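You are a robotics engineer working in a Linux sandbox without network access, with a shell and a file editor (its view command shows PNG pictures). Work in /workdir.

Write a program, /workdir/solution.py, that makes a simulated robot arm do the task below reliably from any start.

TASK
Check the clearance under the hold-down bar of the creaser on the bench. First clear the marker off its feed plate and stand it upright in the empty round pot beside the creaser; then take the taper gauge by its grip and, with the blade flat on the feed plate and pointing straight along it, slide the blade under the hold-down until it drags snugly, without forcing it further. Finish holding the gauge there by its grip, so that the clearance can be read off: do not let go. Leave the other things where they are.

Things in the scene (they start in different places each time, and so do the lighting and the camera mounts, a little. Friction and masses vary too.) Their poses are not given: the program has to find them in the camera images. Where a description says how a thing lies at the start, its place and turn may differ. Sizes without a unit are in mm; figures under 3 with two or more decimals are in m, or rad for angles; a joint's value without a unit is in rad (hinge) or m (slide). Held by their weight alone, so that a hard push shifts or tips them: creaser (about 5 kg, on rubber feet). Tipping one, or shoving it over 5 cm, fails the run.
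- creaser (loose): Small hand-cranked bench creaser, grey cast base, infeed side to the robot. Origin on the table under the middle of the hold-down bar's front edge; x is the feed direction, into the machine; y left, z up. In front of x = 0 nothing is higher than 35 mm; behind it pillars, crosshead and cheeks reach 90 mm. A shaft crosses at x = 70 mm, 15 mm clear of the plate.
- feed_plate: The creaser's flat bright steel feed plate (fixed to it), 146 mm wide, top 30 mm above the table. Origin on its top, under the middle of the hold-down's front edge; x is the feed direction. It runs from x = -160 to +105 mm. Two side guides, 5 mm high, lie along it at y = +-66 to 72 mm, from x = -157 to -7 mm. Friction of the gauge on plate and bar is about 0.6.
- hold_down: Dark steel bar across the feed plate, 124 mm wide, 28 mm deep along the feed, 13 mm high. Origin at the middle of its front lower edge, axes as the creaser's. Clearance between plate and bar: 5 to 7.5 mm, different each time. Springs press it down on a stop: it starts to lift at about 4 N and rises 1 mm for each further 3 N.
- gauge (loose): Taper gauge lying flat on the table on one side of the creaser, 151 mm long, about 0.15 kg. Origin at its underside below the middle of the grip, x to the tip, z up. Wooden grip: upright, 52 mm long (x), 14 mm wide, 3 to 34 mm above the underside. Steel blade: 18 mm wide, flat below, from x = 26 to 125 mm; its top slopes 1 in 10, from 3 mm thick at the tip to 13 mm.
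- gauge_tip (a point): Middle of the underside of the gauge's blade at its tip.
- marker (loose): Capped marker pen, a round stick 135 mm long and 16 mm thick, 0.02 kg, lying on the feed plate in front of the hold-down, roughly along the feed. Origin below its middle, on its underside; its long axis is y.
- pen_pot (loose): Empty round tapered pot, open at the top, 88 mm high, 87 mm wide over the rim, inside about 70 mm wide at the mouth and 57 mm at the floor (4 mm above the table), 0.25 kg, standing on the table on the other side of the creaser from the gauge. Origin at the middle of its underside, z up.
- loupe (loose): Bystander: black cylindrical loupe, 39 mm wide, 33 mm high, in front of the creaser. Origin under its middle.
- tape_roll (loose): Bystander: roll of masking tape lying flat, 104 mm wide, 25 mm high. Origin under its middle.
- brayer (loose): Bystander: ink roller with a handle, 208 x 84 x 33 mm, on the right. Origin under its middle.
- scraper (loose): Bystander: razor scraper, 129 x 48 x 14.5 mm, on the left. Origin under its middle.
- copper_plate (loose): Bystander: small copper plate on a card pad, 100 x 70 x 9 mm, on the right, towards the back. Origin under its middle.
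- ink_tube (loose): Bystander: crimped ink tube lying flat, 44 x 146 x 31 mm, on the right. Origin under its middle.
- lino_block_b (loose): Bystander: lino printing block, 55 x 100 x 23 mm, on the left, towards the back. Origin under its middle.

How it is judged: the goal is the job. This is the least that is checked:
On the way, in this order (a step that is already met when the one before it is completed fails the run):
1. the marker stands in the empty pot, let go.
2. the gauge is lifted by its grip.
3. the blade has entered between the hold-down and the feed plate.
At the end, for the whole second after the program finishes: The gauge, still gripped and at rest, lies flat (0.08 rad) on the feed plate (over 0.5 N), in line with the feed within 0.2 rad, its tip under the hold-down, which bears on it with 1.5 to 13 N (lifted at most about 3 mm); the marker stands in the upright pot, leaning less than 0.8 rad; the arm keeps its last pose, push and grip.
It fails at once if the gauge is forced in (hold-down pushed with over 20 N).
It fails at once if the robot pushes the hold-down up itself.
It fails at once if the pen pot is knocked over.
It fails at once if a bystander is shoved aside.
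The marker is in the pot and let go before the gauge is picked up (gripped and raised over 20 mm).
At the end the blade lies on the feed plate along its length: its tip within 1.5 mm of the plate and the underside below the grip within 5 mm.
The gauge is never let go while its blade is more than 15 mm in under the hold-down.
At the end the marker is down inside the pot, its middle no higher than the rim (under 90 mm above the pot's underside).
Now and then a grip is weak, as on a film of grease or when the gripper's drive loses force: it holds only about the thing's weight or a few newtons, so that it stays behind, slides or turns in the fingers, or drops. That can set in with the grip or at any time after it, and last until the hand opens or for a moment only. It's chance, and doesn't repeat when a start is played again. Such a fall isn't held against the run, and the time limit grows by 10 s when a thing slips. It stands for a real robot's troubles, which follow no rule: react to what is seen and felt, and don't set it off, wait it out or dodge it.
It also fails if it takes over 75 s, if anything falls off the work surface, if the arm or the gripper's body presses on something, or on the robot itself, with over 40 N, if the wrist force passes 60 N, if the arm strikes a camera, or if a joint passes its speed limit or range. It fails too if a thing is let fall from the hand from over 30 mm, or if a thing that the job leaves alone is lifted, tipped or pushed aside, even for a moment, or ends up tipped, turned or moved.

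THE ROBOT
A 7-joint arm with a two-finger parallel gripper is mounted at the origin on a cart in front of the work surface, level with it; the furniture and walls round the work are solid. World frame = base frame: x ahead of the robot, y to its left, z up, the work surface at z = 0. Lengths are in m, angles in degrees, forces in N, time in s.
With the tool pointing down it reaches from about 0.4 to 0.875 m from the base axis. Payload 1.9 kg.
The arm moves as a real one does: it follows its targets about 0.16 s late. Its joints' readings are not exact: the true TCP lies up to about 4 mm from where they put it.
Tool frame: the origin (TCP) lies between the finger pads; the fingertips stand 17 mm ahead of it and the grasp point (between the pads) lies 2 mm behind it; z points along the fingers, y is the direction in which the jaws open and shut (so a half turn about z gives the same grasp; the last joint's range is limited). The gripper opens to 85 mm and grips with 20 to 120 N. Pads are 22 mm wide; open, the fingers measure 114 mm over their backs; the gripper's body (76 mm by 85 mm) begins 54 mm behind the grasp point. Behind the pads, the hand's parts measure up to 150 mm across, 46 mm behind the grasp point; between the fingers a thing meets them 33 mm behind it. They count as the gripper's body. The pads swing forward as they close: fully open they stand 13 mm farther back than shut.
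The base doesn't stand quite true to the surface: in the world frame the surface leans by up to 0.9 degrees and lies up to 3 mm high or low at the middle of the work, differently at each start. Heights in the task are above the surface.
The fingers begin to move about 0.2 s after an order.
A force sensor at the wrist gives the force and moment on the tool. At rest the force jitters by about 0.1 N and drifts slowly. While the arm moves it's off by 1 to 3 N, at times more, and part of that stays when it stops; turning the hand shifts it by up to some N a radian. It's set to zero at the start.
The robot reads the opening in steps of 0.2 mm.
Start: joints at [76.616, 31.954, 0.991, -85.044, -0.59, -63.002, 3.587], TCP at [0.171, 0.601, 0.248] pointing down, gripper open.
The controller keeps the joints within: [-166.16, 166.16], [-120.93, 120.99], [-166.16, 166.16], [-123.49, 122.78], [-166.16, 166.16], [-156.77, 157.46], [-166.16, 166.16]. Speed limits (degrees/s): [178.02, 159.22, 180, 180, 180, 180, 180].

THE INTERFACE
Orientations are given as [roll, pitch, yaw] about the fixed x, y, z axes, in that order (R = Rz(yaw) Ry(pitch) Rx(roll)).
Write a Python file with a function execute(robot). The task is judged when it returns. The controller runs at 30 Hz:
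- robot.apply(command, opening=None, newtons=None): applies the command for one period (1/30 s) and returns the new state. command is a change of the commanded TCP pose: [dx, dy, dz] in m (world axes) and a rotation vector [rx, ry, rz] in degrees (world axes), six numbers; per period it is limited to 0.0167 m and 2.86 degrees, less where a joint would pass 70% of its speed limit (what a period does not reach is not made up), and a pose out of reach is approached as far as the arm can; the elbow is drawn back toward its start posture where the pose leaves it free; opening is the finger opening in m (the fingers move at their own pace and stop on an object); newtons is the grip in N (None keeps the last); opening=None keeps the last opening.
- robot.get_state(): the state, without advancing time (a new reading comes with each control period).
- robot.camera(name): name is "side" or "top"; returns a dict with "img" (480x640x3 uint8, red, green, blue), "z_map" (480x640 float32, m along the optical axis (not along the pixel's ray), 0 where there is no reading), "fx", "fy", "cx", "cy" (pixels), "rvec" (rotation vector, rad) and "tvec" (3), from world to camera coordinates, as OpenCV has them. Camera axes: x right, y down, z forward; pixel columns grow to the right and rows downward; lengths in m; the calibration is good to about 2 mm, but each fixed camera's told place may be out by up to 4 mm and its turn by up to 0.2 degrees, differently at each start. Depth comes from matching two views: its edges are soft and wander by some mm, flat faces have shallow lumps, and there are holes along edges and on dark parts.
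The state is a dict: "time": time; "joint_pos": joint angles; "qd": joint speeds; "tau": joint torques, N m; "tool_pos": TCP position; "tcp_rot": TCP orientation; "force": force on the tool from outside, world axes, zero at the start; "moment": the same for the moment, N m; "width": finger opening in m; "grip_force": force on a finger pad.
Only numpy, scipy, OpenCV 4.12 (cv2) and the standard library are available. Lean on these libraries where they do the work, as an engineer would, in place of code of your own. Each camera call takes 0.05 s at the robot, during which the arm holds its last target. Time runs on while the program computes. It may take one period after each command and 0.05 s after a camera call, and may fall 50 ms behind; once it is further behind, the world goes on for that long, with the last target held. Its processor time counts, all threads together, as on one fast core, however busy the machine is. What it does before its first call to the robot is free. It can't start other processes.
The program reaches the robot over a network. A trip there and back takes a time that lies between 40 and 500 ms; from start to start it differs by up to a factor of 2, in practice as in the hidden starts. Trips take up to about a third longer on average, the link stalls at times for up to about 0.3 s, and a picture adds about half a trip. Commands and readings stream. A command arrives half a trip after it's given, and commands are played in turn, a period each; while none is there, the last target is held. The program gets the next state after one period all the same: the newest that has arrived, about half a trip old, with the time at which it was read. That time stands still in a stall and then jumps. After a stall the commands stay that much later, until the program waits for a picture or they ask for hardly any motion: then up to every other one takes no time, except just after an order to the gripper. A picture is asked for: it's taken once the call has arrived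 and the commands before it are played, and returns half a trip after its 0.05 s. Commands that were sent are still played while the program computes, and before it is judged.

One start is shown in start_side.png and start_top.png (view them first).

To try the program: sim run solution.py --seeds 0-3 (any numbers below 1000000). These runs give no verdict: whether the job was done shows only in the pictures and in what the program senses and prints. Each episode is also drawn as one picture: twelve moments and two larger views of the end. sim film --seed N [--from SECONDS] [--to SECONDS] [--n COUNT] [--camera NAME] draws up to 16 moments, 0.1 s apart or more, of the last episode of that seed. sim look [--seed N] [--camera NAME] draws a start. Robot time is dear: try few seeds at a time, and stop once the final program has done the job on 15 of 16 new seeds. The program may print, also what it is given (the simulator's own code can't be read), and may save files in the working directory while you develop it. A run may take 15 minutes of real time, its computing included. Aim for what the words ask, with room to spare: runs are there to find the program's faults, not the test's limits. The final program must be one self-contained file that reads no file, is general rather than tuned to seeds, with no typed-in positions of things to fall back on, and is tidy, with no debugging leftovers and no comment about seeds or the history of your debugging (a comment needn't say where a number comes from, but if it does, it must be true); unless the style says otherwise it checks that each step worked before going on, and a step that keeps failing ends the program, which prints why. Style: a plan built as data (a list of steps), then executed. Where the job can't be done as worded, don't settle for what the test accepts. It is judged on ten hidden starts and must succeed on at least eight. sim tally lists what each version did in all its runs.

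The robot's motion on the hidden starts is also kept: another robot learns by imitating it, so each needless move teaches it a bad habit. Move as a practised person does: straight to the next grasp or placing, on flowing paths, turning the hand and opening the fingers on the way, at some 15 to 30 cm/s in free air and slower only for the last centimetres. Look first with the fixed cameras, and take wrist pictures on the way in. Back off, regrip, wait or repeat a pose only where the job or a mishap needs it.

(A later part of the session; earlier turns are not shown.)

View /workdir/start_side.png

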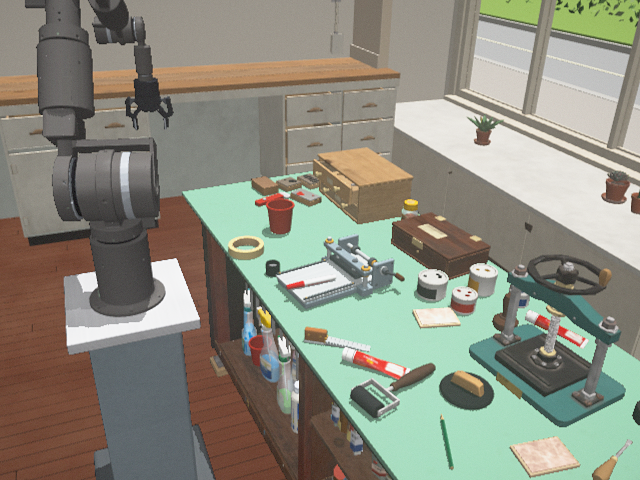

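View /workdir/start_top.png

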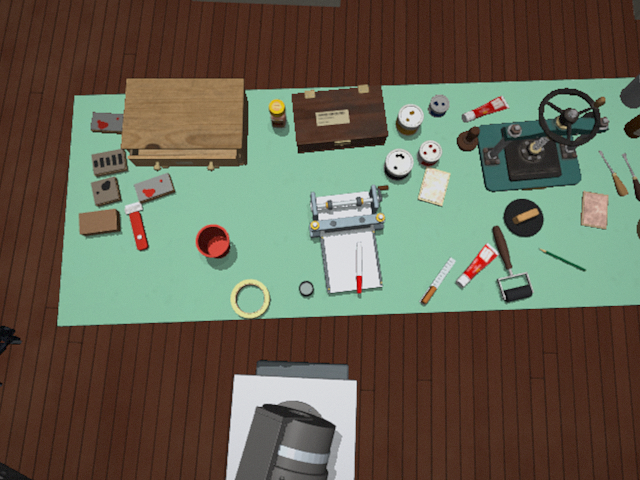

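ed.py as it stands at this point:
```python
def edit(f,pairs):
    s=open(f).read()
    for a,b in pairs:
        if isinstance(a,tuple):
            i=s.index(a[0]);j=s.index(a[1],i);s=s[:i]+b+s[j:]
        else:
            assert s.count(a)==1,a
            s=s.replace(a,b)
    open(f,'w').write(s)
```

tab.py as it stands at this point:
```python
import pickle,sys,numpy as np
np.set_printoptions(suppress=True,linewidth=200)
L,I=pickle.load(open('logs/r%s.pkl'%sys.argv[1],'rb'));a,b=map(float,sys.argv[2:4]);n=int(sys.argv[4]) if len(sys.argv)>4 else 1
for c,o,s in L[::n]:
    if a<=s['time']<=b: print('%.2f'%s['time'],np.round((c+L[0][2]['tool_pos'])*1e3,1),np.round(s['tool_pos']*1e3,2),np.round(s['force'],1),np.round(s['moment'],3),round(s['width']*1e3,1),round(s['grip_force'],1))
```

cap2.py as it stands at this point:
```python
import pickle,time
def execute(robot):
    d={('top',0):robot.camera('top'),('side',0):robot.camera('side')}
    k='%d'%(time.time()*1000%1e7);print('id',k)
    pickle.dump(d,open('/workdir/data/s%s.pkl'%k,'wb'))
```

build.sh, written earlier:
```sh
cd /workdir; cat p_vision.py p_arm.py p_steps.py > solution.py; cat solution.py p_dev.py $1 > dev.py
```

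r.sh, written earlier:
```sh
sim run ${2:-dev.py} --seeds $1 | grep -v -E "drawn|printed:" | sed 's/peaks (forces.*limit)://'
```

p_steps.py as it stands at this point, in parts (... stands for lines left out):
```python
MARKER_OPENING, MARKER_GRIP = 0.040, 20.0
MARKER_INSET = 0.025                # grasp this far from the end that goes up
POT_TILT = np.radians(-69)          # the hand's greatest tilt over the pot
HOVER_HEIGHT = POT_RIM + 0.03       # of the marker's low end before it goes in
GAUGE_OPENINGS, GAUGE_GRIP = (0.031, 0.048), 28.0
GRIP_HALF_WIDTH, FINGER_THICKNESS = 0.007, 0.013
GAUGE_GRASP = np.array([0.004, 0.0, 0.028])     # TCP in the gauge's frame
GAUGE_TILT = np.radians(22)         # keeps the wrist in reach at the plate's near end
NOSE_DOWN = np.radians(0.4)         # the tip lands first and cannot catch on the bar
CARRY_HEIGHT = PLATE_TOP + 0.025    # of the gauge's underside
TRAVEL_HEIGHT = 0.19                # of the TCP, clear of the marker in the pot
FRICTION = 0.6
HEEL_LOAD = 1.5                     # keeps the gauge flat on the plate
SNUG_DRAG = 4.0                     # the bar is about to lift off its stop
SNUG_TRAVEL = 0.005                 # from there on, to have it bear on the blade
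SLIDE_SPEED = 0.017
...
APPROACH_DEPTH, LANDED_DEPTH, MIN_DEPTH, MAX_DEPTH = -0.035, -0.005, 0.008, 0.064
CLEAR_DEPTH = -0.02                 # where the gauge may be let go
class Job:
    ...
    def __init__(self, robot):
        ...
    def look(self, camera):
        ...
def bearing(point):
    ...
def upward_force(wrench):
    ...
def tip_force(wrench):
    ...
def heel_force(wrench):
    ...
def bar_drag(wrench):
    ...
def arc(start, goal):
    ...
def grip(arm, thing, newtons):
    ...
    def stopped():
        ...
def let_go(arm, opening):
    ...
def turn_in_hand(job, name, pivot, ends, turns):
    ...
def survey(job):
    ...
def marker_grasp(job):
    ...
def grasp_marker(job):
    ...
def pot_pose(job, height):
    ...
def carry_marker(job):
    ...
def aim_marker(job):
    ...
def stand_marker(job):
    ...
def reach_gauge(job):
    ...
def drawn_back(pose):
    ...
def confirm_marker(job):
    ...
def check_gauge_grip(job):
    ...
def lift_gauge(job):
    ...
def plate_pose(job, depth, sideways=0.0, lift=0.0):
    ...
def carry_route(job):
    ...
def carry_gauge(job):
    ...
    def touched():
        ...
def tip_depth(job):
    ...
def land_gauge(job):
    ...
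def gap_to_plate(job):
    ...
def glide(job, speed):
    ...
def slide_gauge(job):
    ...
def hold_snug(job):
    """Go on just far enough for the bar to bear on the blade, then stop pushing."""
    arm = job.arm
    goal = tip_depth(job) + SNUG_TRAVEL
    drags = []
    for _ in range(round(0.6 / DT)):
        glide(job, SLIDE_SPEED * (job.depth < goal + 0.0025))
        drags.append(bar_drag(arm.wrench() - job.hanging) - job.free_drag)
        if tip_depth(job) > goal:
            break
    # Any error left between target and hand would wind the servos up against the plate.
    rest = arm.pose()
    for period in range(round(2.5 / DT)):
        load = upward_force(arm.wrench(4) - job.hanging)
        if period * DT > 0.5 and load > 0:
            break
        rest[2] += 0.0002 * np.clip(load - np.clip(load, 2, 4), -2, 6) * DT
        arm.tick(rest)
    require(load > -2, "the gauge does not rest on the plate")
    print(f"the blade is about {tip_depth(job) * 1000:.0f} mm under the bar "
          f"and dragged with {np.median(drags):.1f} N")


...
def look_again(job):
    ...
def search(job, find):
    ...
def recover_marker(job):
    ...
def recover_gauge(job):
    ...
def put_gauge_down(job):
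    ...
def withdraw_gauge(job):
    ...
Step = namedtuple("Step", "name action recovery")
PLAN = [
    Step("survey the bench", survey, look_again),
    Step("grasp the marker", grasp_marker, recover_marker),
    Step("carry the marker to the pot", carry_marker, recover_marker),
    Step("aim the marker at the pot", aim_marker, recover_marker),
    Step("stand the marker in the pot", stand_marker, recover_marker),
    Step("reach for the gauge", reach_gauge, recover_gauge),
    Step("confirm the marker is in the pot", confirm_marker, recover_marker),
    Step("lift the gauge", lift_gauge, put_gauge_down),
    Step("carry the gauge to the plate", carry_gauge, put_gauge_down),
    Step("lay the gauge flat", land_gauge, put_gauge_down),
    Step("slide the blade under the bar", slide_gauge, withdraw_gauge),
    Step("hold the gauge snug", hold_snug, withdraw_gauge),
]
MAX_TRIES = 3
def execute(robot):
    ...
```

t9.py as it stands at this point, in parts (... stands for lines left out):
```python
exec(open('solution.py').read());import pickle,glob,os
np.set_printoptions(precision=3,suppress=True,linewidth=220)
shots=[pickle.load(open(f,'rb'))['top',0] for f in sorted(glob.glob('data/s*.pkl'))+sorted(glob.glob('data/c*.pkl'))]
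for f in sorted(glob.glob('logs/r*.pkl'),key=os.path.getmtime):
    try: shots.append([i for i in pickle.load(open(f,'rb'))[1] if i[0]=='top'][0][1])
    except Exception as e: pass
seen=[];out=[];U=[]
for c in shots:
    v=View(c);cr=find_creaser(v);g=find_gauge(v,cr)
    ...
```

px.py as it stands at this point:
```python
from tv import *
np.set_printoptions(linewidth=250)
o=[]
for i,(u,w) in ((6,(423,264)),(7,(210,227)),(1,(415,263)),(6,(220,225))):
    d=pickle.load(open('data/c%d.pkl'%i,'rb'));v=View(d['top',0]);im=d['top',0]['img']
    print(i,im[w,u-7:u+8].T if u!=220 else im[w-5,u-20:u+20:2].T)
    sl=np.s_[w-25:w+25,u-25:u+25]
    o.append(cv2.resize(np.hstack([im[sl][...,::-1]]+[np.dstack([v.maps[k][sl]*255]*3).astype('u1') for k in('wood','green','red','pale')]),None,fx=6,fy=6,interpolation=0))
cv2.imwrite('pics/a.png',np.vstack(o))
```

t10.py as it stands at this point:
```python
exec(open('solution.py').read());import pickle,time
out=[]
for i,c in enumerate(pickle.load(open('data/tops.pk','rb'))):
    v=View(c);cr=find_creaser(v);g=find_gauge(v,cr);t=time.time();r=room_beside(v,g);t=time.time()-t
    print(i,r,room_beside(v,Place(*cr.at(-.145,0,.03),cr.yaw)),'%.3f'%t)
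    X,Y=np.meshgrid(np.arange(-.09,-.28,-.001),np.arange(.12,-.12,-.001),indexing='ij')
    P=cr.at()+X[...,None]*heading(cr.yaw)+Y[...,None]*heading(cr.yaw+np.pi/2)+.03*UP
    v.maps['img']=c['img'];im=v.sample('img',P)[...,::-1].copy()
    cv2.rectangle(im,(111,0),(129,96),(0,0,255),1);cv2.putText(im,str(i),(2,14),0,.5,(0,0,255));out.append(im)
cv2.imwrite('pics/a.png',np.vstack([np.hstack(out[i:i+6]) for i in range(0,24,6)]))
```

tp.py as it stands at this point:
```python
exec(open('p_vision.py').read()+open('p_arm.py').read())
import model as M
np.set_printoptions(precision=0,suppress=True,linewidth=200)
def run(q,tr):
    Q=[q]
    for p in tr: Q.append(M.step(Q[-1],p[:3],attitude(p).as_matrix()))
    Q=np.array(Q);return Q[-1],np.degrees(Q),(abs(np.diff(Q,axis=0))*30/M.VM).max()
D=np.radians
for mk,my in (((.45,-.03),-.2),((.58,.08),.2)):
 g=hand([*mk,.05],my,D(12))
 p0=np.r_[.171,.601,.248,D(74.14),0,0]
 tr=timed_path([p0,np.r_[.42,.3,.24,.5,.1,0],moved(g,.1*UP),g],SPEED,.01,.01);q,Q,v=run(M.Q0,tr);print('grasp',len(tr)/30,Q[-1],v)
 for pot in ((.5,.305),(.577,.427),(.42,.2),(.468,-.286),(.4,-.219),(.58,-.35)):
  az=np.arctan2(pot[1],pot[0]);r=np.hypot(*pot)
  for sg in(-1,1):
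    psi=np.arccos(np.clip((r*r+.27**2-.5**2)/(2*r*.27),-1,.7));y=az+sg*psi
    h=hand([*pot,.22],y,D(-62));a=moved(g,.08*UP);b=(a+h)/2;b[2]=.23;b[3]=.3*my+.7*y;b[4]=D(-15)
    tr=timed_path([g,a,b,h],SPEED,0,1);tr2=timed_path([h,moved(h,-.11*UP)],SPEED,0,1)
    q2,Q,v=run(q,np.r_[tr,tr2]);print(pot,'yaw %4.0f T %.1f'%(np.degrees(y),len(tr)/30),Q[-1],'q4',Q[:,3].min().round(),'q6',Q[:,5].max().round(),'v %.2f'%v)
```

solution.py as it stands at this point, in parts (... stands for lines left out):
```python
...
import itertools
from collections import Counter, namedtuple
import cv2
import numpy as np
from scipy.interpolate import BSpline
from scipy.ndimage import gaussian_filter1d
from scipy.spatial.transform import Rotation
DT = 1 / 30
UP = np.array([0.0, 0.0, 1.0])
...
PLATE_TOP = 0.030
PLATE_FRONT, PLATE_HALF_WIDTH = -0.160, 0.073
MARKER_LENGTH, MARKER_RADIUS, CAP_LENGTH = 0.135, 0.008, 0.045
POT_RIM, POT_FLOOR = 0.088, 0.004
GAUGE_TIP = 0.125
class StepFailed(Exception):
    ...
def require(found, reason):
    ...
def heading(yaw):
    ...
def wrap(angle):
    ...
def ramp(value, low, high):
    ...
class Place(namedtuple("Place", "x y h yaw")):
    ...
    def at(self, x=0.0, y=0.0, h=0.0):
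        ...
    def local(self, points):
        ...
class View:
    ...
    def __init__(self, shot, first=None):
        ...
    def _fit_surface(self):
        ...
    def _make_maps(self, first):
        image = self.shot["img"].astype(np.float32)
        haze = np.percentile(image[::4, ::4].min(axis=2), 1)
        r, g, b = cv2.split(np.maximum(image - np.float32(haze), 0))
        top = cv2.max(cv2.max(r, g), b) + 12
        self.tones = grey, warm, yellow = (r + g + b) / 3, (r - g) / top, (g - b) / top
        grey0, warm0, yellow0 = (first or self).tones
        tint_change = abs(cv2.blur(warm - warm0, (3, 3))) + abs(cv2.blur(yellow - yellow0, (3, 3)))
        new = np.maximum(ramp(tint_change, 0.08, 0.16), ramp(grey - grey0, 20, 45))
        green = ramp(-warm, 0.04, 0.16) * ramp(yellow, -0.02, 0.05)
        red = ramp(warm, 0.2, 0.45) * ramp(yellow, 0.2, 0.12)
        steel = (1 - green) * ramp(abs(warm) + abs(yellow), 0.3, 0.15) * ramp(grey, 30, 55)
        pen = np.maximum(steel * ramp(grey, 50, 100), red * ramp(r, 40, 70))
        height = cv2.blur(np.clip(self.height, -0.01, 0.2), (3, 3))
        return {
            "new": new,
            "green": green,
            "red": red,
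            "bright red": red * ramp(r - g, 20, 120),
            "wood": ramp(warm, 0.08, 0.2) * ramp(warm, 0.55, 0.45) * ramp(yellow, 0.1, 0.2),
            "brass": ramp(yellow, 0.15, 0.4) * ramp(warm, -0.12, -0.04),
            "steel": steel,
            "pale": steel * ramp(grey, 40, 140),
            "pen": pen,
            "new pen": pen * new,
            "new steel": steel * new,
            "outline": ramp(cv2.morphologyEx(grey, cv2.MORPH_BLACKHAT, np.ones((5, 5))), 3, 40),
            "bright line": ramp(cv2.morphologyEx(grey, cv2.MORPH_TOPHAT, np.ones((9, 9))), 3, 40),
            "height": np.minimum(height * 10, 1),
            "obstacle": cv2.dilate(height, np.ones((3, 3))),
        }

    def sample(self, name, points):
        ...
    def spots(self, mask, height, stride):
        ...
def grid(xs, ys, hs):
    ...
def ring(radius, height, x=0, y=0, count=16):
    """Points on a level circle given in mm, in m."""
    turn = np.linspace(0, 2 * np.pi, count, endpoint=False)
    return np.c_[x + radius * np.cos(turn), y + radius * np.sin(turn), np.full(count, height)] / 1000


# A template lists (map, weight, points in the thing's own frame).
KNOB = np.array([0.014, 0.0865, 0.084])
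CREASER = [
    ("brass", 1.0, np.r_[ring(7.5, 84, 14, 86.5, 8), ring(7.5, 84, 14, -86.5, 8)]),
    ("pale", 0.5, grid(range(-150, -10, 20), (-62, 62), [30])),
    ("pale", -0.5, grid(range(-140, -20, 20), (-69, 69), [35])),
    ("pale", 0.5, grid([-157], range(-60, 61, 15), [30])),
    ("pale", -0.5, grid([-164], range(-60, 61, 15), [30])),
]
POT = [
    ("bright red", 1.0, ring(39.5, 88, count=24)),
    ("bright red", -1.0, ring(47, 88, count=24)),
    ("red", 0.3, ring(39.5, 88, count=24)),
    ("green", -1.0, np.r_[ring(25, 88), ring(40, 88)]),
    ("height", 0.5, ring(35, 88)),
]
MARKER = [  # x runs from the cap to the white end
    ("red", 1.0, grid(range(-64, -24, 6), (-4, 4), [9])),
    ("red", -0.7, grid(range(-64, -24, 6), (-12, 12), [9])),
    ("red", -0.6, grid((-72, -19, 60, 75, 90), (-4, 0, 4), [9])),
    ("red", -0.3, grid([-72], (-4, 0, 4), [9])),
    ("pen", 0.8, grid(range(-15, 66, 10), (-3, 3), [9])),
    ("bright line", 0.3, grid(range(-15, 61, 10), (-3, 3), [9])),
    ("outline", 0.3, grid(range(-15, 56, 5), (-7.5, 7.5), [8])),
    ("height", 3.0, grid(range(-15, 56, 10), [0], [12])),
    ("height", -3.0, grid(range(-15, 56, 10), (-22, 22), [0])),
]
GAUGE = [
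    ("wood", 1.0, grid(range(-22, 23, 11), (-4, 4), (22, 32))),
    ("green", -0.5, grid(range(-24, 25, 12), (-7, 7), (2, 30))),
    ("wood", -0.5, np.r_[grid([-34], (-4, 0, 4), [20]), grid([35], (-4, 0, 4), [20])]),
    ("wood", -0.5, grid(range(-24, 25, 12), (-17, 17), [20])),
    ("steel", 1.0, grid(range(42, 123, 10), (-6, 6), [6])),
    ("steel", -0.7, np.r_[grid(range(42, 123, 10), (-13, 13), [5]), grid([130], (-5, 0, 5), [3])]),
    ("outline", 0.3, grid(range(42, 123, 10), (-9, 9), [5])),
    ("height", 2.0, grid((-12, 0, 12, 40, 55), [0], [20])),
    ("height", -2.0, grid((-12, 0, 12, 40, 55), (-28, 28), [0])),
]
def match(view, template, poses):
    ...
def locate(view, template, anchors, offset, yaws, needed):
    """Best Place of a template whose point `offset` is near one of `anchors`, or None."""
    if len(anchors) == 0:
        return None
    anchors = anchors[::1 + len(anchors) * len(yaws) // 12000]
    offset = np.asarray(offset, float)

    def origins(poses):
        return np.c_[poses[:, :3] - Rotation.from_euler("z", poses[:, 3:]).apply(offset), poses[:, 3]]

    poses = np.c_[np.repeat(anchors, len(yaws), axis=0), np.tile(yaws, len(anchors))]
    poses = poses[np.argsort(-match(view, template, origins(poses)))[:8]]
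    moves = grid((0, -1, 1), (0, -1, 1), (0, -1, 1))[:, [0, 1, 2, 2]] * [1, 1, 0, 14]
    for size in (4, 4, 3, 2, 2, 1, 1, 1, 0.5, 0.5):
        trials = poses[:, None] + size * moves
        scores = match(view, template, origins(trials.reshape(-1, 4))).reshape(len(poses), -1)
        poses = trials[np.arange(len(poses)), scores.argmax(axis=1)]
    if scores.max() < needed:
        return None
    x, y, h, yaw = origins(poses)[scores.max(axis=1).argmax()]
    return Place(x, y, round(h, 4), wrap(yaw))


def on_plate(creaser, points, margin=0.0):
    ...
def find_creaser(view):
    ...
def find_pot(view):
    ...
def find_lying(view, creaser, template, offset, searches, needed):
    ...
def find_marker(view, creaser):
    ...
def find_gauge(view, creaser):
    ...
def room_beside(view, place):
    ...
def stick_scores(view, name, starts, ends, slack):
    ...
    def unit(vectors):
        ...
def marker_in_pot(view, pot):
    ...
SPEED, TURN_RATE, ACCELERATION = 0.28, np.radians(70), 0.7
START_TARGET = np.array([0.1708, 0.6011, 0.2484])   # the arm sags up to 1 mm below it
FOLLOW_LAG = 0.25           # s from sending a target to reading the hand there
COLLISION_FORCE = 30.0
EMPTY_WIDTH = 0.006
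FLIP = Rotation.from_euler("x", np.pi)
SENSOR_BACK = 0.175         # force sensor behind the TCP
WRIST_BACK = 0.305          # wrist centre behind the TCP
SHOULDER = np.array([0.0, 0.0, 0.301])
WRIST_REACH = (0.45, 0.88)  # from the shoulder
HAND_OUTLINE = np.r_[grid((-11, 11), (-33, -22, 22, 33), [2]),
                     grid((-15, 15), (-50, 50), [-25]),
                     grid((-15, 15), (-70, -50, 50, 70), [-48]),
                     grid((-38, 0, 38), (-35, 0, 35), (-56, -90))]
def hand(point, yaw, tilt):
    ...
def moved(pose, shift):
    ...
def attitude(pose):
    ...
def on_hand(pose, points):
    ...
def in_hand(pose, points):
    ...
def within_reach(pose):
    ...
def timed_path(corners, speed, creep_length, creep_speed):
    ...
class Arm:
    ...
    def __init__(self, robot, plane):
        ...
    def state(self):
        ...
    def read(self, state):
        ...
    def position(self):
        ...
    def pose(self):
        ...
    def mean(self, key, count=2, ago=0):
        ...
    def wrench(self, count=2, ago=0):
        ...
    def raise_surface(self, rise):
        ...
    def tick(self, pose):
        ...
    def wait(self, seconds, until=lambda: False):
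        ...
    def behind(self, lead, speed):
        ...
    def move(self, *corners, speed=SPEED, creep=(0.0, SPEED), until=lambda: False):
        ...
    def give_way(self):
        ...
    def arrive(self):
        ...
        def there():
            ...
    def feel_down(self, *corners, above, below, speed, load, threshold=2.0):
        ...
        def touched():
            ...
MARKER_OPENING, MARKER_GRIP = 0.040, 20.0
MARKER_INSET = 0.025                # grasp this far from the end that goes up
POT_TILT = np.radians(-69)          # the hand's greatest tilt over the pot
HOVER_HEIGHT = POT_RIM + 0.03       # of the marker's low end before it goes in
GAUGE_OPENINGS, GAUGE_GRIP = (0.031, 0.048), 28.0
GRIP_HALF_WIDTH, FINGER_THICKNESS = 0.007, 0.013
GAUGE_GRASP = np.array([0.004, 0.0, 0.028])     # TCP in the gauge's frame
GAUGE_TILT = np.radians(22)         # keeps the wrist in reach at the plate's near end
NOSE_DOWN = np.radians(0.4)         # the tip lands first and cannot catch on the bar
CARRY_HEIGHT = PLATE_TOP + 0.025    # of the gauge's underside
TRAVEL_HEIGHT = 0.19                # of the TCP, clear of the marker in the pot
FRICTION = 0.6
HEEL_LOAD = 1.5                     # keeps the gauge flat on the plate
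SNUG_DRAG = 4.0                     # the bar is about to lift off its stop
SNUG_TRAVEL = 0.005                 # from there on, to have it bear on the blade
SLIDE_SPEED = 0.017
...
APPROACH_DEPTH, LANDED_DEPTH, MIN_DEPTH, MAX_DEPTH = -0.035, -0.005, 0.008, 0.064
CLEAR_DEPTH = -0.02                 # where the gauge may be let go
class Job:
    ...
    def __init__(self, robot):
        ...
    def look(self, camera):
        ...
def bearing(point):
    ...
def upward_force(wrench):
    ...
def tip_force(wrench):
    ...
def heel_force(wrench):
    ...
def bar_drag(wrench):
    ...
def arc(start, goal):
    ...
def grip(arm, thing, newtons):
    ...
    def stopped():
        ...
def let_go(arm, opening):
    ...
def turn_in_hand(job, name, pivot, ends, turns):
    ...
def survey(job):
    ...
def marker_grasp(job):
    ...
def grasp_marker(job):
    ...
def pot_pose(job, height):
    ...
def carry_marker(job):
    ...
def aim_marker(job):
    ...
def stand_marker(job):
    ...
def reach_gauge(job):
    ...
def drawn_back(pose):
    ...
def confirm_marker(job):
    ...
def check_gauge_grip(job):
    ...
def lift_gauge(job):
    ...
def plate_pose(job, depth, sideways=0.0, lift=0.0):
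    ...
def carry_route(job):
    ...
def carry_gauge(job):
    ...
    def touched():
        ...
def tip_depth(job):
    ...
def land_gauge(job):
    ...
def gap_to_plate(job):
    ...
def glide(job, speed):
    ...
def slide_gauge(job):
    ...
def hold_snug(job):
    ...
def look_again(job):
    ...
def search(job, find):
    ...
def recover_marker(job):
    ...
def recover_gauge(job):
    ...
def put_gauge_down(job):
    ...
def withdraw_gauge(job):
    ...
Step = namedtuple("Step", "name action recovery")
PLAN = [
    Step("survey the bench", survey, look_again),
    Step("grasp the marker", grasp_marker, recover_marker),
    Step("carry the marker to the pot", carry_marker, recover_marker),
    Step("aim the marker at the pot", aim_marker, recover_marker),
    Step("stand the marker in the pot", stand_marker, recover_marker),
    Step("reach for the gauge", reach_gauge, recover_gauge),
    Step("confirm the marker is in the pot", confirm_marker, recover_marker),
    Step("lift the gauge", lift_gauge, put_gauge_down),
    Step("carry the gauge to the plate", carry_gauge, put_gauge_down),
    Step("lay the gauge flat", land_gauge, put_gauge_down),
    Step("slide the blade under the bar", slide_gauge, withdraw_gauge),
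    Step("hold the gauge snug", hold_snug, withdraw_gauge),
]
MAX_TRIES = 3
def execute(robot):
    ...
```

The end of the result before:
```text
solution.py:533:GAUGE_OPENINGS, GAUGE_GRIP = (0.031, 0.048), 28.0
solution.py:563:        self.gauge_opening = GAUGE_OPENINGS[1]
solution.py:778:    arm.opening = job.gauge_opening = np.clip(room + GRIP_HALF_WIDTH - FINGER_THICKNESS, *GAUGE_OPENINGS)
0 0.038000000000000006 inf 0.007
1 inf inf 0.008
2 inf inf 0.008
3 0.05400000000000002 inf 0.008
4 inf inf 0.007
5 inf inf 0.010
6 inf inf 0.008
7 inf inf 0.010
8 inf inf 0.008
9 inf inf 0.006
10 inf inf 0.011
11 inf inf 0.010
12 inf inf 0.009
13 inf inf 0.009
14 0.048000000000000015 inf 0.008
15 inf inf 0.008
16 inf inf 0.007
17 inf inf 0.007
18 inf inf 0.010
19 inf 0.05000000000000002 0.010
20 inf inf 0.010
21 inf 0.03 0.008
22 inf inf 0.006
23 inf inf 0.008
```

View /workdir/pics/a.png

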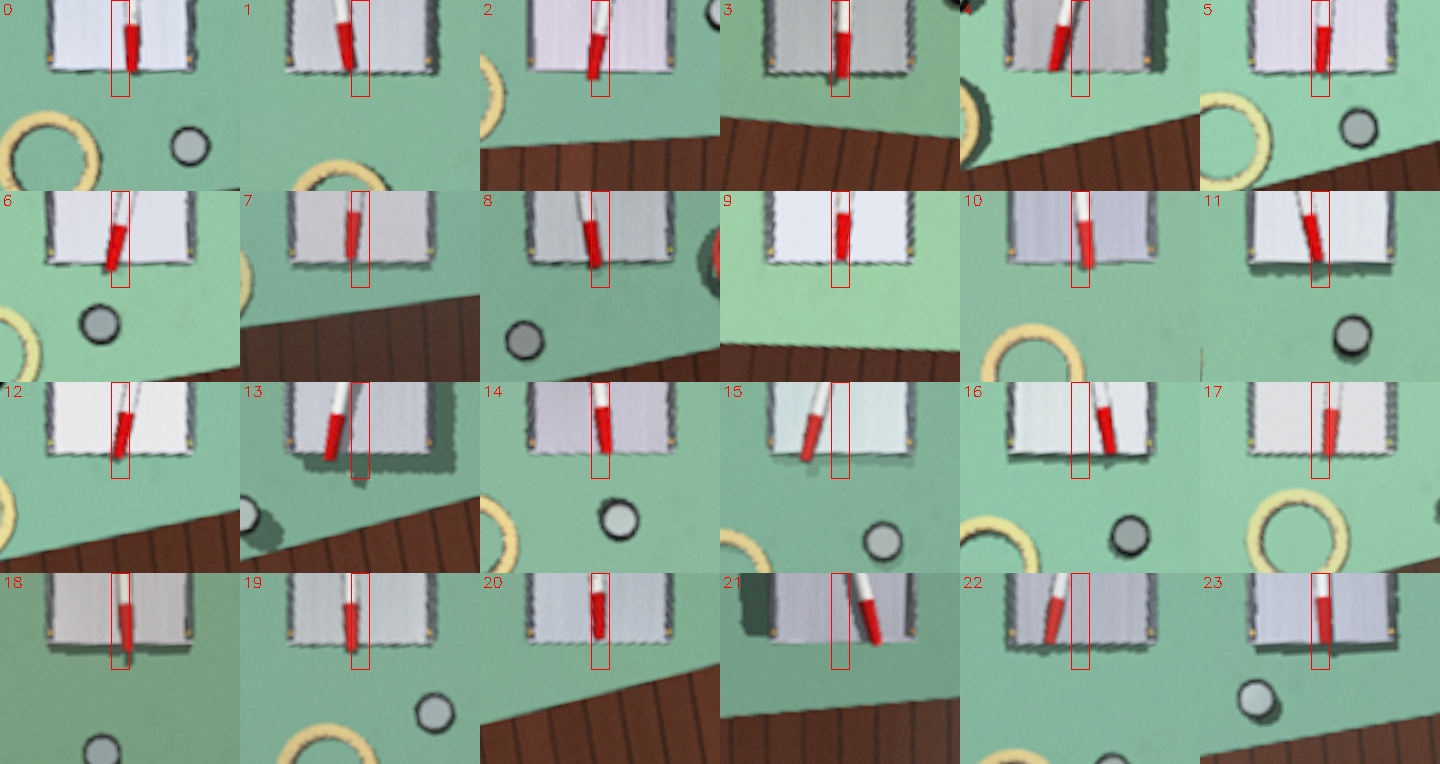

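```bash
cd /workdir && python3 - <<'E'
from ed import edit
edit('p_steps.py',[('require(load > -2, "the gauge does not rest on the plate")','require(load > -2, f"the hand pulls the gauge off the plate with {-load:.1f} N")')])
E
sh build.sh; sh r.sh 109; sim tally | tail -1;  L=$(ls -t logs | head -1 | tr -dc 0-9); python3 tab.py $L 13.8 16.2 3
```

```text
seed 109: ran (25.72 s, 0.19 s of it while the program computed)
   {'wrist_N': 15.52, 'joint_speed': 0.47}
    [ 0.589  0.035  0.    -0.063] [0.572 0.321 0.    1.662] [ 0.494  0.029  0.03  -0.063] [ 0.405 -0.426  0.    -0.056]
    rise 1.5 w 12.7
    trim 1.8
    the blade is about 31 mm under the bar and dragged with 7.4 N
    done: the gauge is held snug under the hold-down
    after: drag 3.9 up 11.2 heel 5.6
    log 3997540 | survey 0.0, grasp_marker 0.4, carry_marker 5.3, aim_marker 8.2, stand_marker 8.5, reach_gauge 10.4, confirm_marker 14.4, lift_gauge 14.5, carry_gauge 15.7, land_gauge 18.6, slide_gauge 19.3, hold_snug 22.1, end 23.3
1 run
The program as it stands hasn't run.
13.89 [ 408.8 -426.5   65.3] [ 410.39 -423.98  108.74] [ 0.3 -1.   0.7] [ 0.001 -0.212  0.006] 32.0 0.0
13.99 [ 408.8 -426.5   52.3] [ 414.01 -427.04   89.89] [0.4 0.9 0.3] [ 0.02  -0.248  0.01 ] 32.0 0.0
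14.09 [ 408.8 -426.5   52.3] [ 413.79 -427.32   70.68] [0.5 0.6 0. ] [ 0.006 -0.266 -0.01 ] 32.0 0.0
14.19 [ 408.8 -426.5   43.9] [ 410.86 -426.02   57.75] [ 0.2 -0.1 -1.4] [ 0.021 -0.25  -0.019] 32.0 0.0
14.29 [ 408.8 -426.5   37.2] [ 410.27 -426.48   52.28] [-0.5  0.   0. ] [ 0.002 -0.237 -0.005] 32.0 0.0
14.39 [ 408.8 -426.5   35.3] [ 410.28 -426.87   46.42] [-0.1 -0.7  0.8] [ 0.014 -0.252 -0.008] 32.0 0.0
14.62 [ 408.8 -426.5   35.3] [ 409.04 -426.08   36.74] [0.4 0.3 0.4] [ 0.033 -0.266 -0.018] 32.0 0.0
14.72 [ 408.8 -426.5   36.3] [ 408.78 -426.36   36.18] [0.1 0.2 0.3] [ 0.014 -0.242 -0.006] 32.0 0.0
14.82 [ 408.8 -426.5   36.3] [ 408.33 -425.91   35.13] [-1.1  4.6  1.9] [ 0.416 -0.104 -0.157] 26.2 0.5
14.92 [ 408.8 -426.5   36.3] [ 408.03 -425.37   34.1 ] [ 0.8 -0.4  1.4] [-0.032 -0.402 -0.054] 13.5 29.7
15.02 [ 408.8 -426.5   36.5] [ 408.03 -425.55   34.61] [ 0.4  0.2 -1.3] [ 0.005 -0.319 -0.006] 13.5 29.5
15.12 [ 408.8 -426.5   40.2] [ 408.21 -425.84   35.75] [ 0.6  0.2 -1.5] [-0.003 -0.32  -0.011] 13.5 29.5
15.22 [ 408.8 -426.5   50.6] [ 408.72 -426.2    37.19] [-0.1 -0.2 -1.9] [ 0.006 -0.31  -0.007] 13.5 29.5
15.32 [ 408.8 -426.5   67.2] [ 409.6  -426.79   41.41] [ 1.1  0.2 -2.1] [-0.008 -0.36  -0.004] 13.5 29.5
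15.42 [ 408.8 -426.5   81.8] [ 408.83 -426.18   52.22] [ 1.6  0.7 -3.2] [ 0.011 -0.336  0.006] 13.5 29.5
15.52 [ 408.8 -426.5   89.6] [ 408.11 -425.77   67.62] [ 0.1 -0.3 -1.5] [ 0.002 -0.313  0.003] 13.5 29.5
15.62 [ 408.8 -426.5   91.3] [ 407.55 -425.43   81.51] [ 0.7  0.2 -0.7] [ 0.026 -0.29   0.008] 13.5 29.5
15.84 [ 409.  -423.4   91.2] [ 406.83 -424.64   90.88] [ 0.5  0.2 -1.3] [ 0.011 -0.317 -0.011] 13.5 29.5
15.94 [ 409.6 -416.2   91. ] [ 407.06 -424.4    90.79] [ 0.5  0.1 -1.9] [-0.009 -0.315  0.003] 13.5 29.5
16.04 [ 410.8 -401.2   90.6] [ 408.64 -423.81   91.68] [-0.2 -0.4 -1.3] [ 0.004 -0.308  0.004] 13.5 29.5
16.14 [ 412.5 -379.2   90. ] [ 409.38 -418.61   92.99] [ 0.4 -1.7 -0.6] [-0.106 -0.306  0.024] 13.5 29.5
```

```bash
cd /workdir && cat > t11.py <<'E'
import pickle,glob,os,numpy as np
np.set_printoptions(precision=1,suppress=True,linewidth=220)
seen=[]
for f in sorted(glob.glob('logs/r*.pkl'),key=os.path.getmtime)[::-1]:
    L,I=pickle.load(open(f,'rb'))
    if not L: continue
    o=[x[1] for x in L]
    ks=[k for k in range(1,len(o)) if o[k]==0 and o[k-1] and abs(o[k-1]-.04)>.001]
    if not ks: continue
    k=ks[0];S=[x[2] for x in L[k:k+30]];p=S[5]['tool_pos']
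    if any(np.linalg.norm(p[:2]-q[:2])<.008 for q in seen): continue
    seen.append(p)
    w=np.array([s['width'] for s in S])*1e3;M=np.array([s['moment'] for s in S]);m=M[:,0]-M[2:5,0].mean()
    j=np.where((w<w[0]-1)&(w>13.9))[0]
    print(np.round(p[:2]*1e3),' '.join('%.0f:%.2f'%(w[i],m[i]) for i in j))
E
python3 t11.py
```

```text
[ 409. -426.] 31:-0.02 26:0.39 21:0.38 16:0.40
Traceback (most recent call last):
  File "/workdir/t11.py", line 10, in <module>
    k=ks[0];S=[x[2] for x in L[k:k+30]];p=S[5]['tool_pos']
                                          ~^^^
IndexError: list index out of range
```

```bash
cd /workdir && sed -i 's/    k=ks\[0\];S=/    if ks[0]+30>len(L): continue\n    k=ks[0];S=/' t11.py && python3 t11.py
```

```text
[ 409. -426.] 31:-0.02 26:0.39 21:0.38 16:0.40
[534. 328.] 43:0.01 39:0.01 33:0.01 28:0.00 24:-0.21 19:-0.22
[ 481. -246.] 43:-0.00 39:-0.01 33:-0.00 28:-0.00 24:-0.20 19:-0.15
[532. 236.] 43:0.00 40:-0.01 35:-0.01 30:-0.01 24:-0.20 20:-0.26
[ 487. -313.] 43:0.01 39:0.00 33:0.01 28:0.01 24:0.39 19:0.24
[471. 286.] 45:0.01 40:0.00 35:-0.04 30:-0.23 25:-0.25 20:-0.25 15:-0.40
[489. -20.] 
[ 469. -100.] 
[570.  28.] 
[569.  20.] 
[580. -86.] 
[505. -33.] 
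[550. -56.] 
[ 465. -159.] 
[408. 220.] 39:0.00 34:-0.00 30:-0.01 24:-0.00 19:-0.00 14:-0.00
[ 531. -234.] 14:0.01 15:0.02
[ 551. -174.] 
[ 457. -196.] 
[ 474. -167.] 18:0.07 17:0.13
[ 384. -302.] 40:-0.01 36:0.00 31:-0.00 26:-0.00 21:-0.50 16:-0.44
[ 436. -323.] 43:-0.00 38:0.00 32:-0.00 27:0.00 23:-0.01 18:-0.00
[ 370. -246.] 43:-0.01 38:0.01 33:-0.00 28:0.00 23:-0.00 18:-0.30
[ 452. -327.] 43:-0.01 38:-0.01 33:-0.01 27:-0.01 23:-0.02 18:-0.01
[541. 233.] 39:-0.00 34:-0.00 30:-0.01 24:-0.01 19:-0.44 14:-0.19
[ 413. -264.] 43:0.00 38:-0.00 33:-0.01 28:-0.00 23:-0.00 18:-0.08
[ 421. -287.] 39:0.00 34:0.00 30:-0.00 24:0.01 19:0.01 14:-0.01
[ 474. -255.] 40:-0.00 36:-0.01 31:0.01 26:0.01 21:0.01 16:-0.17
[382. 234.] 43:0.00 38:-0.00 33:-0.00 28:-0.01 23:-0.24 18:-0.36
[ 446. -294.] 43:0.00 39:-0.01 33:-0.01 30:0.00 24:-0.01 19:-0.01
[ 466. -328.] 43:-0.00 38:0.01 33:0.02 27:-0.01 23:-0.01 18:-0.25
```

```bash
cd /workdir && sh r.sh 200-203 solution.py; sh r.sh 204-207 solution.py; sim tally | tail -1
```

```text
seed 200: ran (23.99 s, 0.17 s of it while the program computed)
   {'wrist_N': 22.53, 'joint_speed': 0.58}
    the blade is about 32 mm under the bar and dragged with 7.8 N
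    done: the gauge is held snug under the hold-down
seed 201: ran (2.49 s, 0.16 s of it while the program computed)
   {'wrist_N': 0.18, 'joint_speed': 0.0}
    survey the bench: the marker is not to be seen
    survey the bench: the marker is not to be seen
    survey the bench: the marker is not to be seen
    giving up at 'survey the bench': it failed 3 times
seed 202: ran (25.69 s, 0.17 s of it while the program computed)
   {'wrist_N': 21.57, 'joint_speed': 0.45}
    the blade is about 42 mm under the bar and dragged with 6.9 N
    done: the gauge is held snug under the hold-down
seed 203: ran (24.96 s, 0.28 s of it while the program computed)
   {'wrist_N': 13.33, 'joint_speed': 0.39}
    the blade is about 33 mm under the bar and dragged with 7.5 N
    done: the gauge is held snug under the hold-down
4 run
seed 204: ran (23.99 s, 0.12 s of it while the program computed)
   {'wrist_N': 16.24, 'joint_speed': 0.36}
    the blade is about 42 mm under the bar and dragged with 6.6 N
    done: the gauge is held snug under the hold-down
seed 205: ran (26.87 s, 0.2 s of it while the program computed)
   {'wrist_N': 17.7, 'joint_speed': 0.42}
    the blade is about 48 mm under the bar and dragged with 6.2 N
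    done: the gauge is held snug under the hold-down
seed 206: ran (26.14 s, 0.12 s of it while the program computed)
   {'wrist_N': 11.57, 'joint_speed': 0.43}
    the blade is about 40 mm under the bar and dragged with 5.7 N
    done: the gauge is held snug under the hold-down
seed 207: ran (24.27 s, 0.09 s of it while the program computed)
   {'wrist_N': 13.38, 'joint_speed': 0.39}
    the blade is about 25 mm under the bar and dragged with 6.7 N
    done: the gauge is held snug under the hold-down
4 run
version 20, solution.py as it stands: 8 runs, on seeds 200-207; peak wrist force 22 N, highest fall 1 mm, largest shift of a thing to be left alone 0 mm
```

```bash
cd /workdir && sim run cap2.py --seeds 201 | grep " id"; cat > t12.py <<'E'
exec(open('solution.py').read());import pickle,glob,os,sys
np.set_printoptions(precision=3,suppress=True,linewidth=220)
f=sorted(glob.glob('data/s*.pkl'),key=os.path.getmtime)[-1];c=pickle.load(open(f,'rb'))['top',0]
v=View(c);cr=find_creaser(v);print(f,cr,match(v,CREASER,np.array([cr])),find_pot(v),find_gauge(v,cr))
red=(v.maps["bright red"]>0.2)&(v.height<0.06);m=find_lying(v,cr,MARKER,[-.045,0,.008],[(PLATE_TOP,red)],0);print(m)
if m: print([(t[0],round(float(match(v,[t],np.array([m]))[0]),2)) for t in MARKER])
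X,Y=np.meshgrid(np.arange(.08,-.22,-.001),np.arange(.13,-.13,-.001),indexing='ij')
P=cr.at()+X[...,None]*heading(cr.yaw)+Y[...,None]*heading(cr.yaw+np.pi/2)+.038*UP
v.maps['img']=c['img'];o=[v.sample('img',P)[...,::-1]]+[cv2.cvtColor((np.clip(v.sample(n,P),0,1)*255).astype('u1'),8) for n in('red','bright red','pen','height')]
top=np.hstack(o);im=np.zeros((480,top.shape[1],3),'u1');im[:,:640]=c['img'][...,::-1]
cv2.imwrite('pics/a.png',np.vstack([top,im]))
E
python3 t12.py
```

View /workdir/pics/a.png

```text
    id 4255689
data/s4255689.pkl Place(x=np.float64(0.8360976396772254), y=np.float64(0.004290651929025058), h=np.float64(0.0), yaw=np.float64(0.03835987755982995)) [1.045] Place(x=np.float64(0.38465243832224727), y=np.float64(-0.33238341486410916), h=np.float64(-0.0), yaw=np.float64(-2.638713633111154)) Place(x=np.float64(0.3759464599573137), y=np.float64(0.3802682699763652), h=np.float64(0.0), yaw=np.float64(-0.09081317007977319))
None
```

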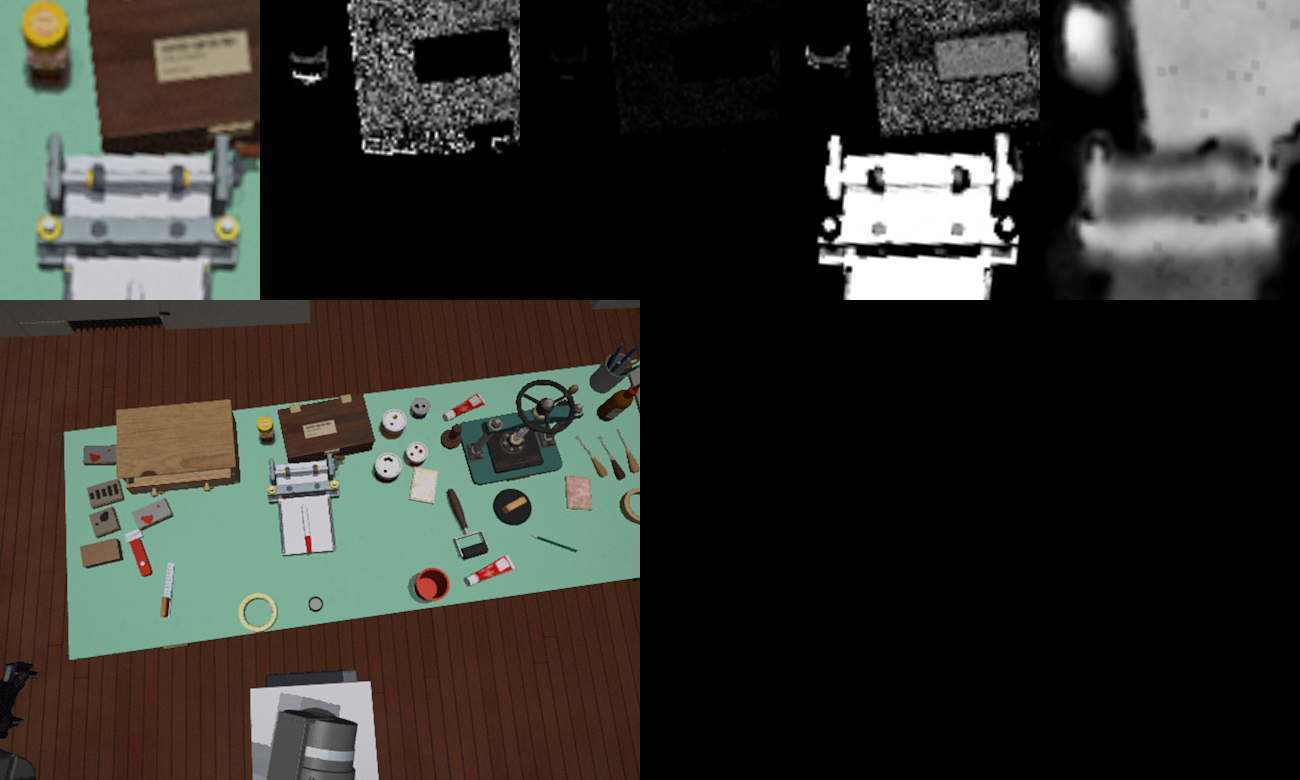

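```bash
cd /workdir && sim run cap2.py --seeds 300-335 | grep -c " id"; sim run cap2.py --seeds 100-108 | grep -c " id"; cat > t13.py <<'E'
import pickle,glob,os
U=pickle.load(open('data/tops.pk','rb'))
fs=sorted(glob.glob('data/s*.pkl'),key=os.path.getmtime)[1:]
pickle.dump([pickle.load(open(f,'rb'))['top',0] for f in fs]+U,open('data/all.pk','wb'));print(len(fs)+len(U))
E
python3 t13.py
cat > t14.py <<'E'
exec(open('solution.py').read());import pickle,sys
np.set_printoptions(precision=2,suppress=True,linewidth=220)
_l=locate;R=[]
def locate(view,T,anchors,offset,yaws,needed):
    p=_l(view,T,anchors,offset,yaws,-9)
    if p is None: return None
    s=match(view,T,np.array([p]))[0]
    rest=anchors[np.linalg.norm(anchors[:,:2]-p.at(*(offset if T is not POT else [0,0,0]))[:2],axis=1)>(.03 if T is not POT else .07)]
    q=_l(view,T,rest,offset,yaws,-9);s2=match(view,T,np.array([q]))[0] if q else 0
    R.append((T,s,s2));return p if s>=needed else None
out=[];S=[];Pl=[]
for i,c in enumerate(pickle.load(open('data/all.pk','rb'))):
    R.clear();v=View(c);cr=find_creaser(v);r=[cr,find_pot(v),cr and find_marker(v,cr),cr and find_gauge(v,cr)];Pl.append(r)
    sc=[[x[1:] for x in R if x[0] is T] for T in(CREASER,POT,MARKER,GAUGE)]
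    row=np.ravel([(max(x)[0],max([max(x)[1]]+[y[0] for y in x if y!=max(x)])) if x else(0,0) for x in sc]);S.append(row);print(i,row,np.array(cr)[[0,1,3]],'' if all(r) else 'MISSING')
    im=c['img'][...,::-1].copy()
    def px(p):
        p=np.array(p,float);p[:,2]+=p[:,:2]@v.plane[:2]+v.plane[2];q=p@v.rot.T+v.shift;return (np.c_[q[:,0]/q[:,2]*c['fx']+c['cx'],q[:,1]/q[:,2]*c['fy']+c['cy']]*16).astype('i4')
    for p,pts in zip(r,([(0,.073,.03),(-.16,.073,.03),(-.16,-.073,.03),(0,-.073,.03)],ring(43,88),[(-.0675,0,.008),(.0675,0,.008)],[(-.026,0,.03),(.125,0,0)])):
        if p: cv2.polylines(im,[px([p.at(*x) for x in pts])],True,(255,0,0),1,cv2.LINE_AA,4)
    im=im[130:350,100:540];cv2.putText(im,str(i),(2,214),0,.6,(0,255,255));out.append(im)
S=np.array(S);print('min true',S[:,::2].min(0),'max false',S[:,1::2].max(0),'min gap',(S[:,::2]-S[:,1::2]).min(0))
pickle.dump([[tuple(x) if x else None for x in r] for r in Pl],open(sys.argv[1],'wb'))
while len(out)%24: out.append(out[0]*0)
for k in range(0,len(out),24): cv2.imwrite('pics/a%d.png'%(k//24),np.vstack([np.hstack(out[i:i+4]) for i in range(k,k+24,4)]))
E
python3 t14.py data/before.pk
```

```text
36
9
70
0 [1.04 1.44 1.47 0.25 0.   0.   2.28 1.61] [0.84 0.   0.04] MISSING
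1 [1.5  0.83 1.5  0.28 2.52 0.   2.36 1.53] [ 0.54 -0.02  0.02] 
2 [1.47 0.79 1.41 0.31 2.41 0.   2.35 1.63] [ 0.52 -0.11 -0.1 ] 
3 [1.45 0.79 1.44 0.29 2.48 0.   2.28 1.88] [0.58 0.02 0.17] 
4 [1.56 0.76 1.52 0.29 2.69 0.   2.39 1.76] [ 0.59  0.03 -0.08] 
5 [1.45 0.74 1.29 0.25 2.46 0.   2.22 1.66] [0.59 0.03 0.05] 
6 [1.42 0.67 1.4  0.27 2.45 0.   2.38 1.57] [ 0.64 -0.06  0.15] 
7 [1.6  0.7  1.46 0.27 2.47 0.   2.31 1.45] [ 0.55 -0.11  0.01] 
8 [1.51 0.78 1.35 0.28 2.55 0.   2.39 1.92] [ 0.53 -0.03  0.15] 
9 [1.57 0.75 1.49 0.25 2.61 0.   2.23 1.73] [ 0.57 -0.08  0.  ] 
10 [1.59 0.76 1.51 0.23 2.52 0.   2.31 1.71] [ 0.53 -0.14  0.04] 
11 [1.47 0.77 1.45 0.27 2.41 0.   2.43 1.57] [0.58 0.03 0.07] 
12 [1.4  0.85 1.32 0.24 2.47 0.   2.35 1.56] [0.62 0.01 0.07] 
13 [1.46 0.84 1.49 0.28 2.55 0.   2.35 1.88] [ 0.6   0.03 -0.19] 
14 [1.44 0.71 1.49 0.29 2.57 0.   2.23 1.79] [ 0.56 -0.02 -0.03] 
15 [1.46 0.82 1.45 0.26 2.37 0.   2.26 1.79] [0.61 0.04 0.03] 
16 [1.58 0.83 1.46 0.34 2.57 0.   2.37 1.64] [0.58 0.02 0.09] 
17 [1.44 0.66 1.44 0.32 2.58 0.   2.29 1.84] [ 0.53 -0.1   0.1 ] 
18 [1.42 0.69 1.45 0.27 2.57 0.   2.31 1.5 ] [ 0.54 -0.08  0.13] 
19 [1.47 0.67 1.43 0.25 2.49 0.   2.25 1.56] [0.59 0.03 0.15] 
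20 [1.54 0.77 1.5  0.28 2.51 0.   2.22 1.63] [ 0.57 -0.02 -0.09] 
21 [1.58 0.84 1.51 0.27 2.59 0.   2.34 1.84] [0.6  0.02 0.05] 
22 [1.41 0.66 1.44 0.27 2.7  0.   2.33 1.73] [ 0.57 -0.06  0.08] 
23 [1.42 0.74 1.51 0.29 2.53 0.96 2.36 1.88] [ 0.59 -0.03  0.09] 
24 [1.53 0.82 1.4  0.3  2.57 0.   2.36 1.49] [ 0.59 -0.01 -0.09] 
25 [1.58 0.83 1.52 0.34 2.5  0.   2.32 1.93] [ 0.6  -0.02 -0.07] 
26 [1.56 0.74 1.36 0.25 2.6  0.   2.36 1.51] [ 0.54 -0.06  0.06] 
27 [1.46 0.66 1.47 0.26 2.64 0.   2.33 1.87] [ 0.52 -0.09 -0.15] 
28 [1.45 0.78 1.51 0.3  2.63 0.   2.36 1.71] [0.6  0.03 0.17] 
29 [1.67 0.74 1.52 0.32 2.6  0.   2.34 1.62] [ 0.55 -0.03  0.06] 
30 [1.44 0.75 1.36 0.28 2.54 0.   2.27 1.63] [ 0.51 -0.13  0.18] 
31 [1.66 0.75 1.45 0.29 2.46 0.   2.32 1.64] [ 0.59  0.06 -0.08] 
32 [1.55 0.96 1.51 0.37 2.5  0.   2.22 1.83] [ 0.66  0.03 -0.09] 
33 [1.47 0.7  1.4  0.27 2.61 0.   2.22 1.51] [ 0.62 -0.04  0.06] 
34 [1.5  0.9  1.36 0.31 2.5  0.   2.25 1.7 ] [0.65 0.02 0.12] 
35 [1.56 0.78 1.43 0.34 2.49 0.   2.35 1.75] [ 0.55 -0.05 -0.05] 
36 [1.48 0.63 1.33 0.25 2.56 0.   2.3  1.61] [ 0.54 -0.1  -0.07] 
37 [1.52 0.73 1.33 0.27 2.49 0.   2.34 1.84] [ 0.56 -0.11 -0.09] 
38 [1.46 0.79 1.52 0.29 2.48 0.   2.41 1.74] [ 0.6  -0.01  0.03] 
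39 [1.63 0.72 1.49 0.33 2.66 0.   2.35 1.54] [ 0.52 -0.15  0.14] 
40 [1.58 0.96 1.42 0.29 2.62 0.   2.24 1.33] [ 0.65 -0.01 -0.17] 
41 [1.56 0.89 1.43 0.29 2.47 0.   2.35 1.63] [ 0.64  0.06 -0.15] 
42 [1.55 0.83 1.49 0.27 2.67 0.   2.26 1.81] [0.63 0.03 0.09] 
43 [1.49 0.85 1.51 0.28 2.62 0.   2.25 1.37] [0.6  0.03 0.  ] 
44 [1.26 0.75 1.31 0.3  2.56 0.   2.32 1.93] [ 0.54 -0.1  -0.13] 
45 [1.57 0.75 1.42 0.26 2.55 0.   2.4  1.77] [ 0.57 -0.07 -0.06] 
46 [1.45 0.87 1.49 0.27 2.66 0.   2.26 1.81] [ 0.59  0.03 -0.06] 
47 [1.55 0.87 1.41 0.38 2.59 0.   2.37 1.88] [ 0.64  0.05 -0.19] 
48 [1.59 0.65 1.51 0.25 2.53 0.   2.4  1.76] [ 0.54 -0.02  0.03] 
49 [1.53 0.79 1.47 0.27 2.59 0.   2.17 1.6 ] [ 0.52 -0.04  0.17] 
50 [1.58 0.7  1.5  0.28 2.47 0.   2.44 1.84] [ 0.54 -0.05 -0.15] 
51 [1.49 0.72 1.34 0.49 2.65 0.   2.36 1.82] [ 0.55 -0.01 -0.17] 
52 [1.55 0.76 1.49 0.28 2.64 0.   2.34 1.82] [ 0.59 -0.03 -0.09] 
53 [1.54 0.63 1.41 0.31 2.51 0.   2.26 1.57] [ 0.51 -0.04 -0.06] 
54 [1.57 0.68 1.49 0.31 2.52 1.28 2.34 1.49] [ 0.58 -0.09 -0.12] 
55 [1.44 0.7  1.51 0.31 2.56 0.   2.52 1.86] [ 0.55 -0.07  0.12] 
56 [1.43 0.76 1.42 0.26 2.49 0.   2.39 1.76] [ 0.62  0.06 -0.08] 
57 [1.56 0.86 1.52 0.4  2.55 0.   2.29 1.96] [ 0.63 -0.01  0.11] 
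58 [1.54 0.75 1.46 0.32 2.66 0.   2.33 1.61] [ 0.54 -0.05 -0.13] 
59 [1.42 0.65 1.4  0.26 2.59 0.   2.38 1.91] [ 0.54 -0.13 -0.18] 
60 [1.6  0.81 1.49 0.27 2.64 0.   2.39 1.76] [0.61 0.04 0.14] 
61 [1.51 0.84 1.39 0.18 2.65 0.   2.06 1.63] [ 0.62 -0.02 -0.09] 
62 [1.53 0.87 1.46 0.26 2.64 0.   2.29 1.78] [ 0.61  0.02 -0.06] 
63 [1.58 0.76 1.52 0.32 2.61 0.   2.17 1.59] [ 0.58  0.06 -0.18] 
64 [1.64 0.9  1.36 0.26 2.59 0.   2.33 1.75] [ 0.65 -0.05 -0.05] 
65 [1.5  0.77 1.45 0.29 2.56 0.   2.32 1.69] [ 0.63  0.05 -0.18] 
66 [1.61 0.74 1.46 0.28 2.64 0.   2.35 1.84] [ 0.52 -0.1  -0.17] 
67 [1.48 0.74 1.34 0.26 2.43 0.   2.13 1.7 ] [ 0.53 -0.05  0.  ] 
68 [1.48 0.91 1.36 0.29 2.65 0.   2.29 1.66] [ 0.65  0.01 -0.17] 
69 [1.52 0.73 1.33 0.27 2.49 0.   2.34 1.84] [ 0.56 -0.11 -0.09] 
min true [1.04 1.29 0.   2.06] max false [1.44 0.49 1.28 1.96] min gap [-0.39  0.86  0.    0.33]
```

```bash
cd /workdir && python3 - <<'E'
from ed import edit
edit('p_vision.py',[
('''    poses = poses[np.argsort(-match(view, template, origins(poses)))[:8]]
''','''    poses = poses[np.argsort(-match(view, template, origins(poses)))[:1000]]
    # Refine the best few, and the best of each neighbourhood, so that no look-alike crowds the rest out.
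    leaders = np.sort(np.unique(poses[:, :2] // 0.025, axis=0, return_index=True)[1])
    poses = poses[np.union1d(np.arange(6), leaders[:18])]
'''),
('''    ("pale", 0.5, grid(range(-150''','''    ("brass", -1.0, np.r_[ring(17, 84, 14, 86.5, 8), ring(17, 84, 14, -86.5, 8)]),
    ("pale", 0.5, grid(range(-150'''),
])
E
sh build.sh; python3 t14.py data/after.pk | sed -n '1p;$p'
cat > t15.py <<'E'
exec(open('solution.py').read());import pickle,sys,time
np.set_printoptions(precision=2,suppress=True,linewidth=220)
a,b=(pickle.load(open('data/%s.pk'%n,'rb')) for n in('before','after'))
D=np.array([[(np.hypot(x[0]-y[0],x[1]-y[1])*1e3,abs(np.degrees(wrap(x[3]-y[3])))) for x,y in zip(r,s)] for r,s in zip(a[1:],b[1:])]);print('change max',D.max(0).T)
_l=locate;K=[];Q=[]
def locate(view,T,anchors,offset,yaws,needed):
    p=_l(view,T,anchors,offset,yaws,needed)
    if T is GAUGE and p:
        rest=anchors[np.linalg.norm(anchors[:,:2]-p.at()[:2],axis=1)>.07];q=_l(view,T,rest,offset,yaws,-9)
        Q.append((match(view,T,np.array([q]))[0],q.x,q.y,1+len(anchors)*len(yaws)//12000))
    return p
for c in pickle.load(open('data/all.pk','rb')):
    v=View(c);cr=find_creaser(v);find_gauge(v,cr)
Q=np.array(Q);print(Q[np.argsort(-Q[:,0])[:8]],np.bincount(Q[:,3].astype(int)))
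locate=_l;t=time.process_time();v=View(c);cr=find_creaser(v);find_pot(v),find_marker(v,cr),find_gauge(v,cr);print(time.process_time()-t)
E
python3 t15.py
```

```text
0 [1.44 0.83 1.47 0.25 2.5  0.   2.28 1.61] [ 0.66 -0.01  0.03] 
min true [1.26 1.29 2.37 2.06] max false [0.83 0.49 1.28 2.08] min gap [0.6  0.86 1.25 0.21]
change max [[  3.14   0.51   1.03   0.51]
 [  0.4  179.6    0.02   0.42]]
[[ 2.08  0.89  0.09  1.  ]
 [ 1.96  0.87  0.08  1.  ]
 [ 1.96  0.6   0.1   1.  ]
 [ 1.94  0.56 -0.12  2.  ]
 [ 1.93  0.86  0.09  1.  ]
 [ 1.93  0.89  0.1   1.  ]
 [ 1.93  0.86  0.09  1.  ]
 [ 1.92  0.58 -0.1   1.  ]] [ 0 68  2]
0.2938428430000002
```

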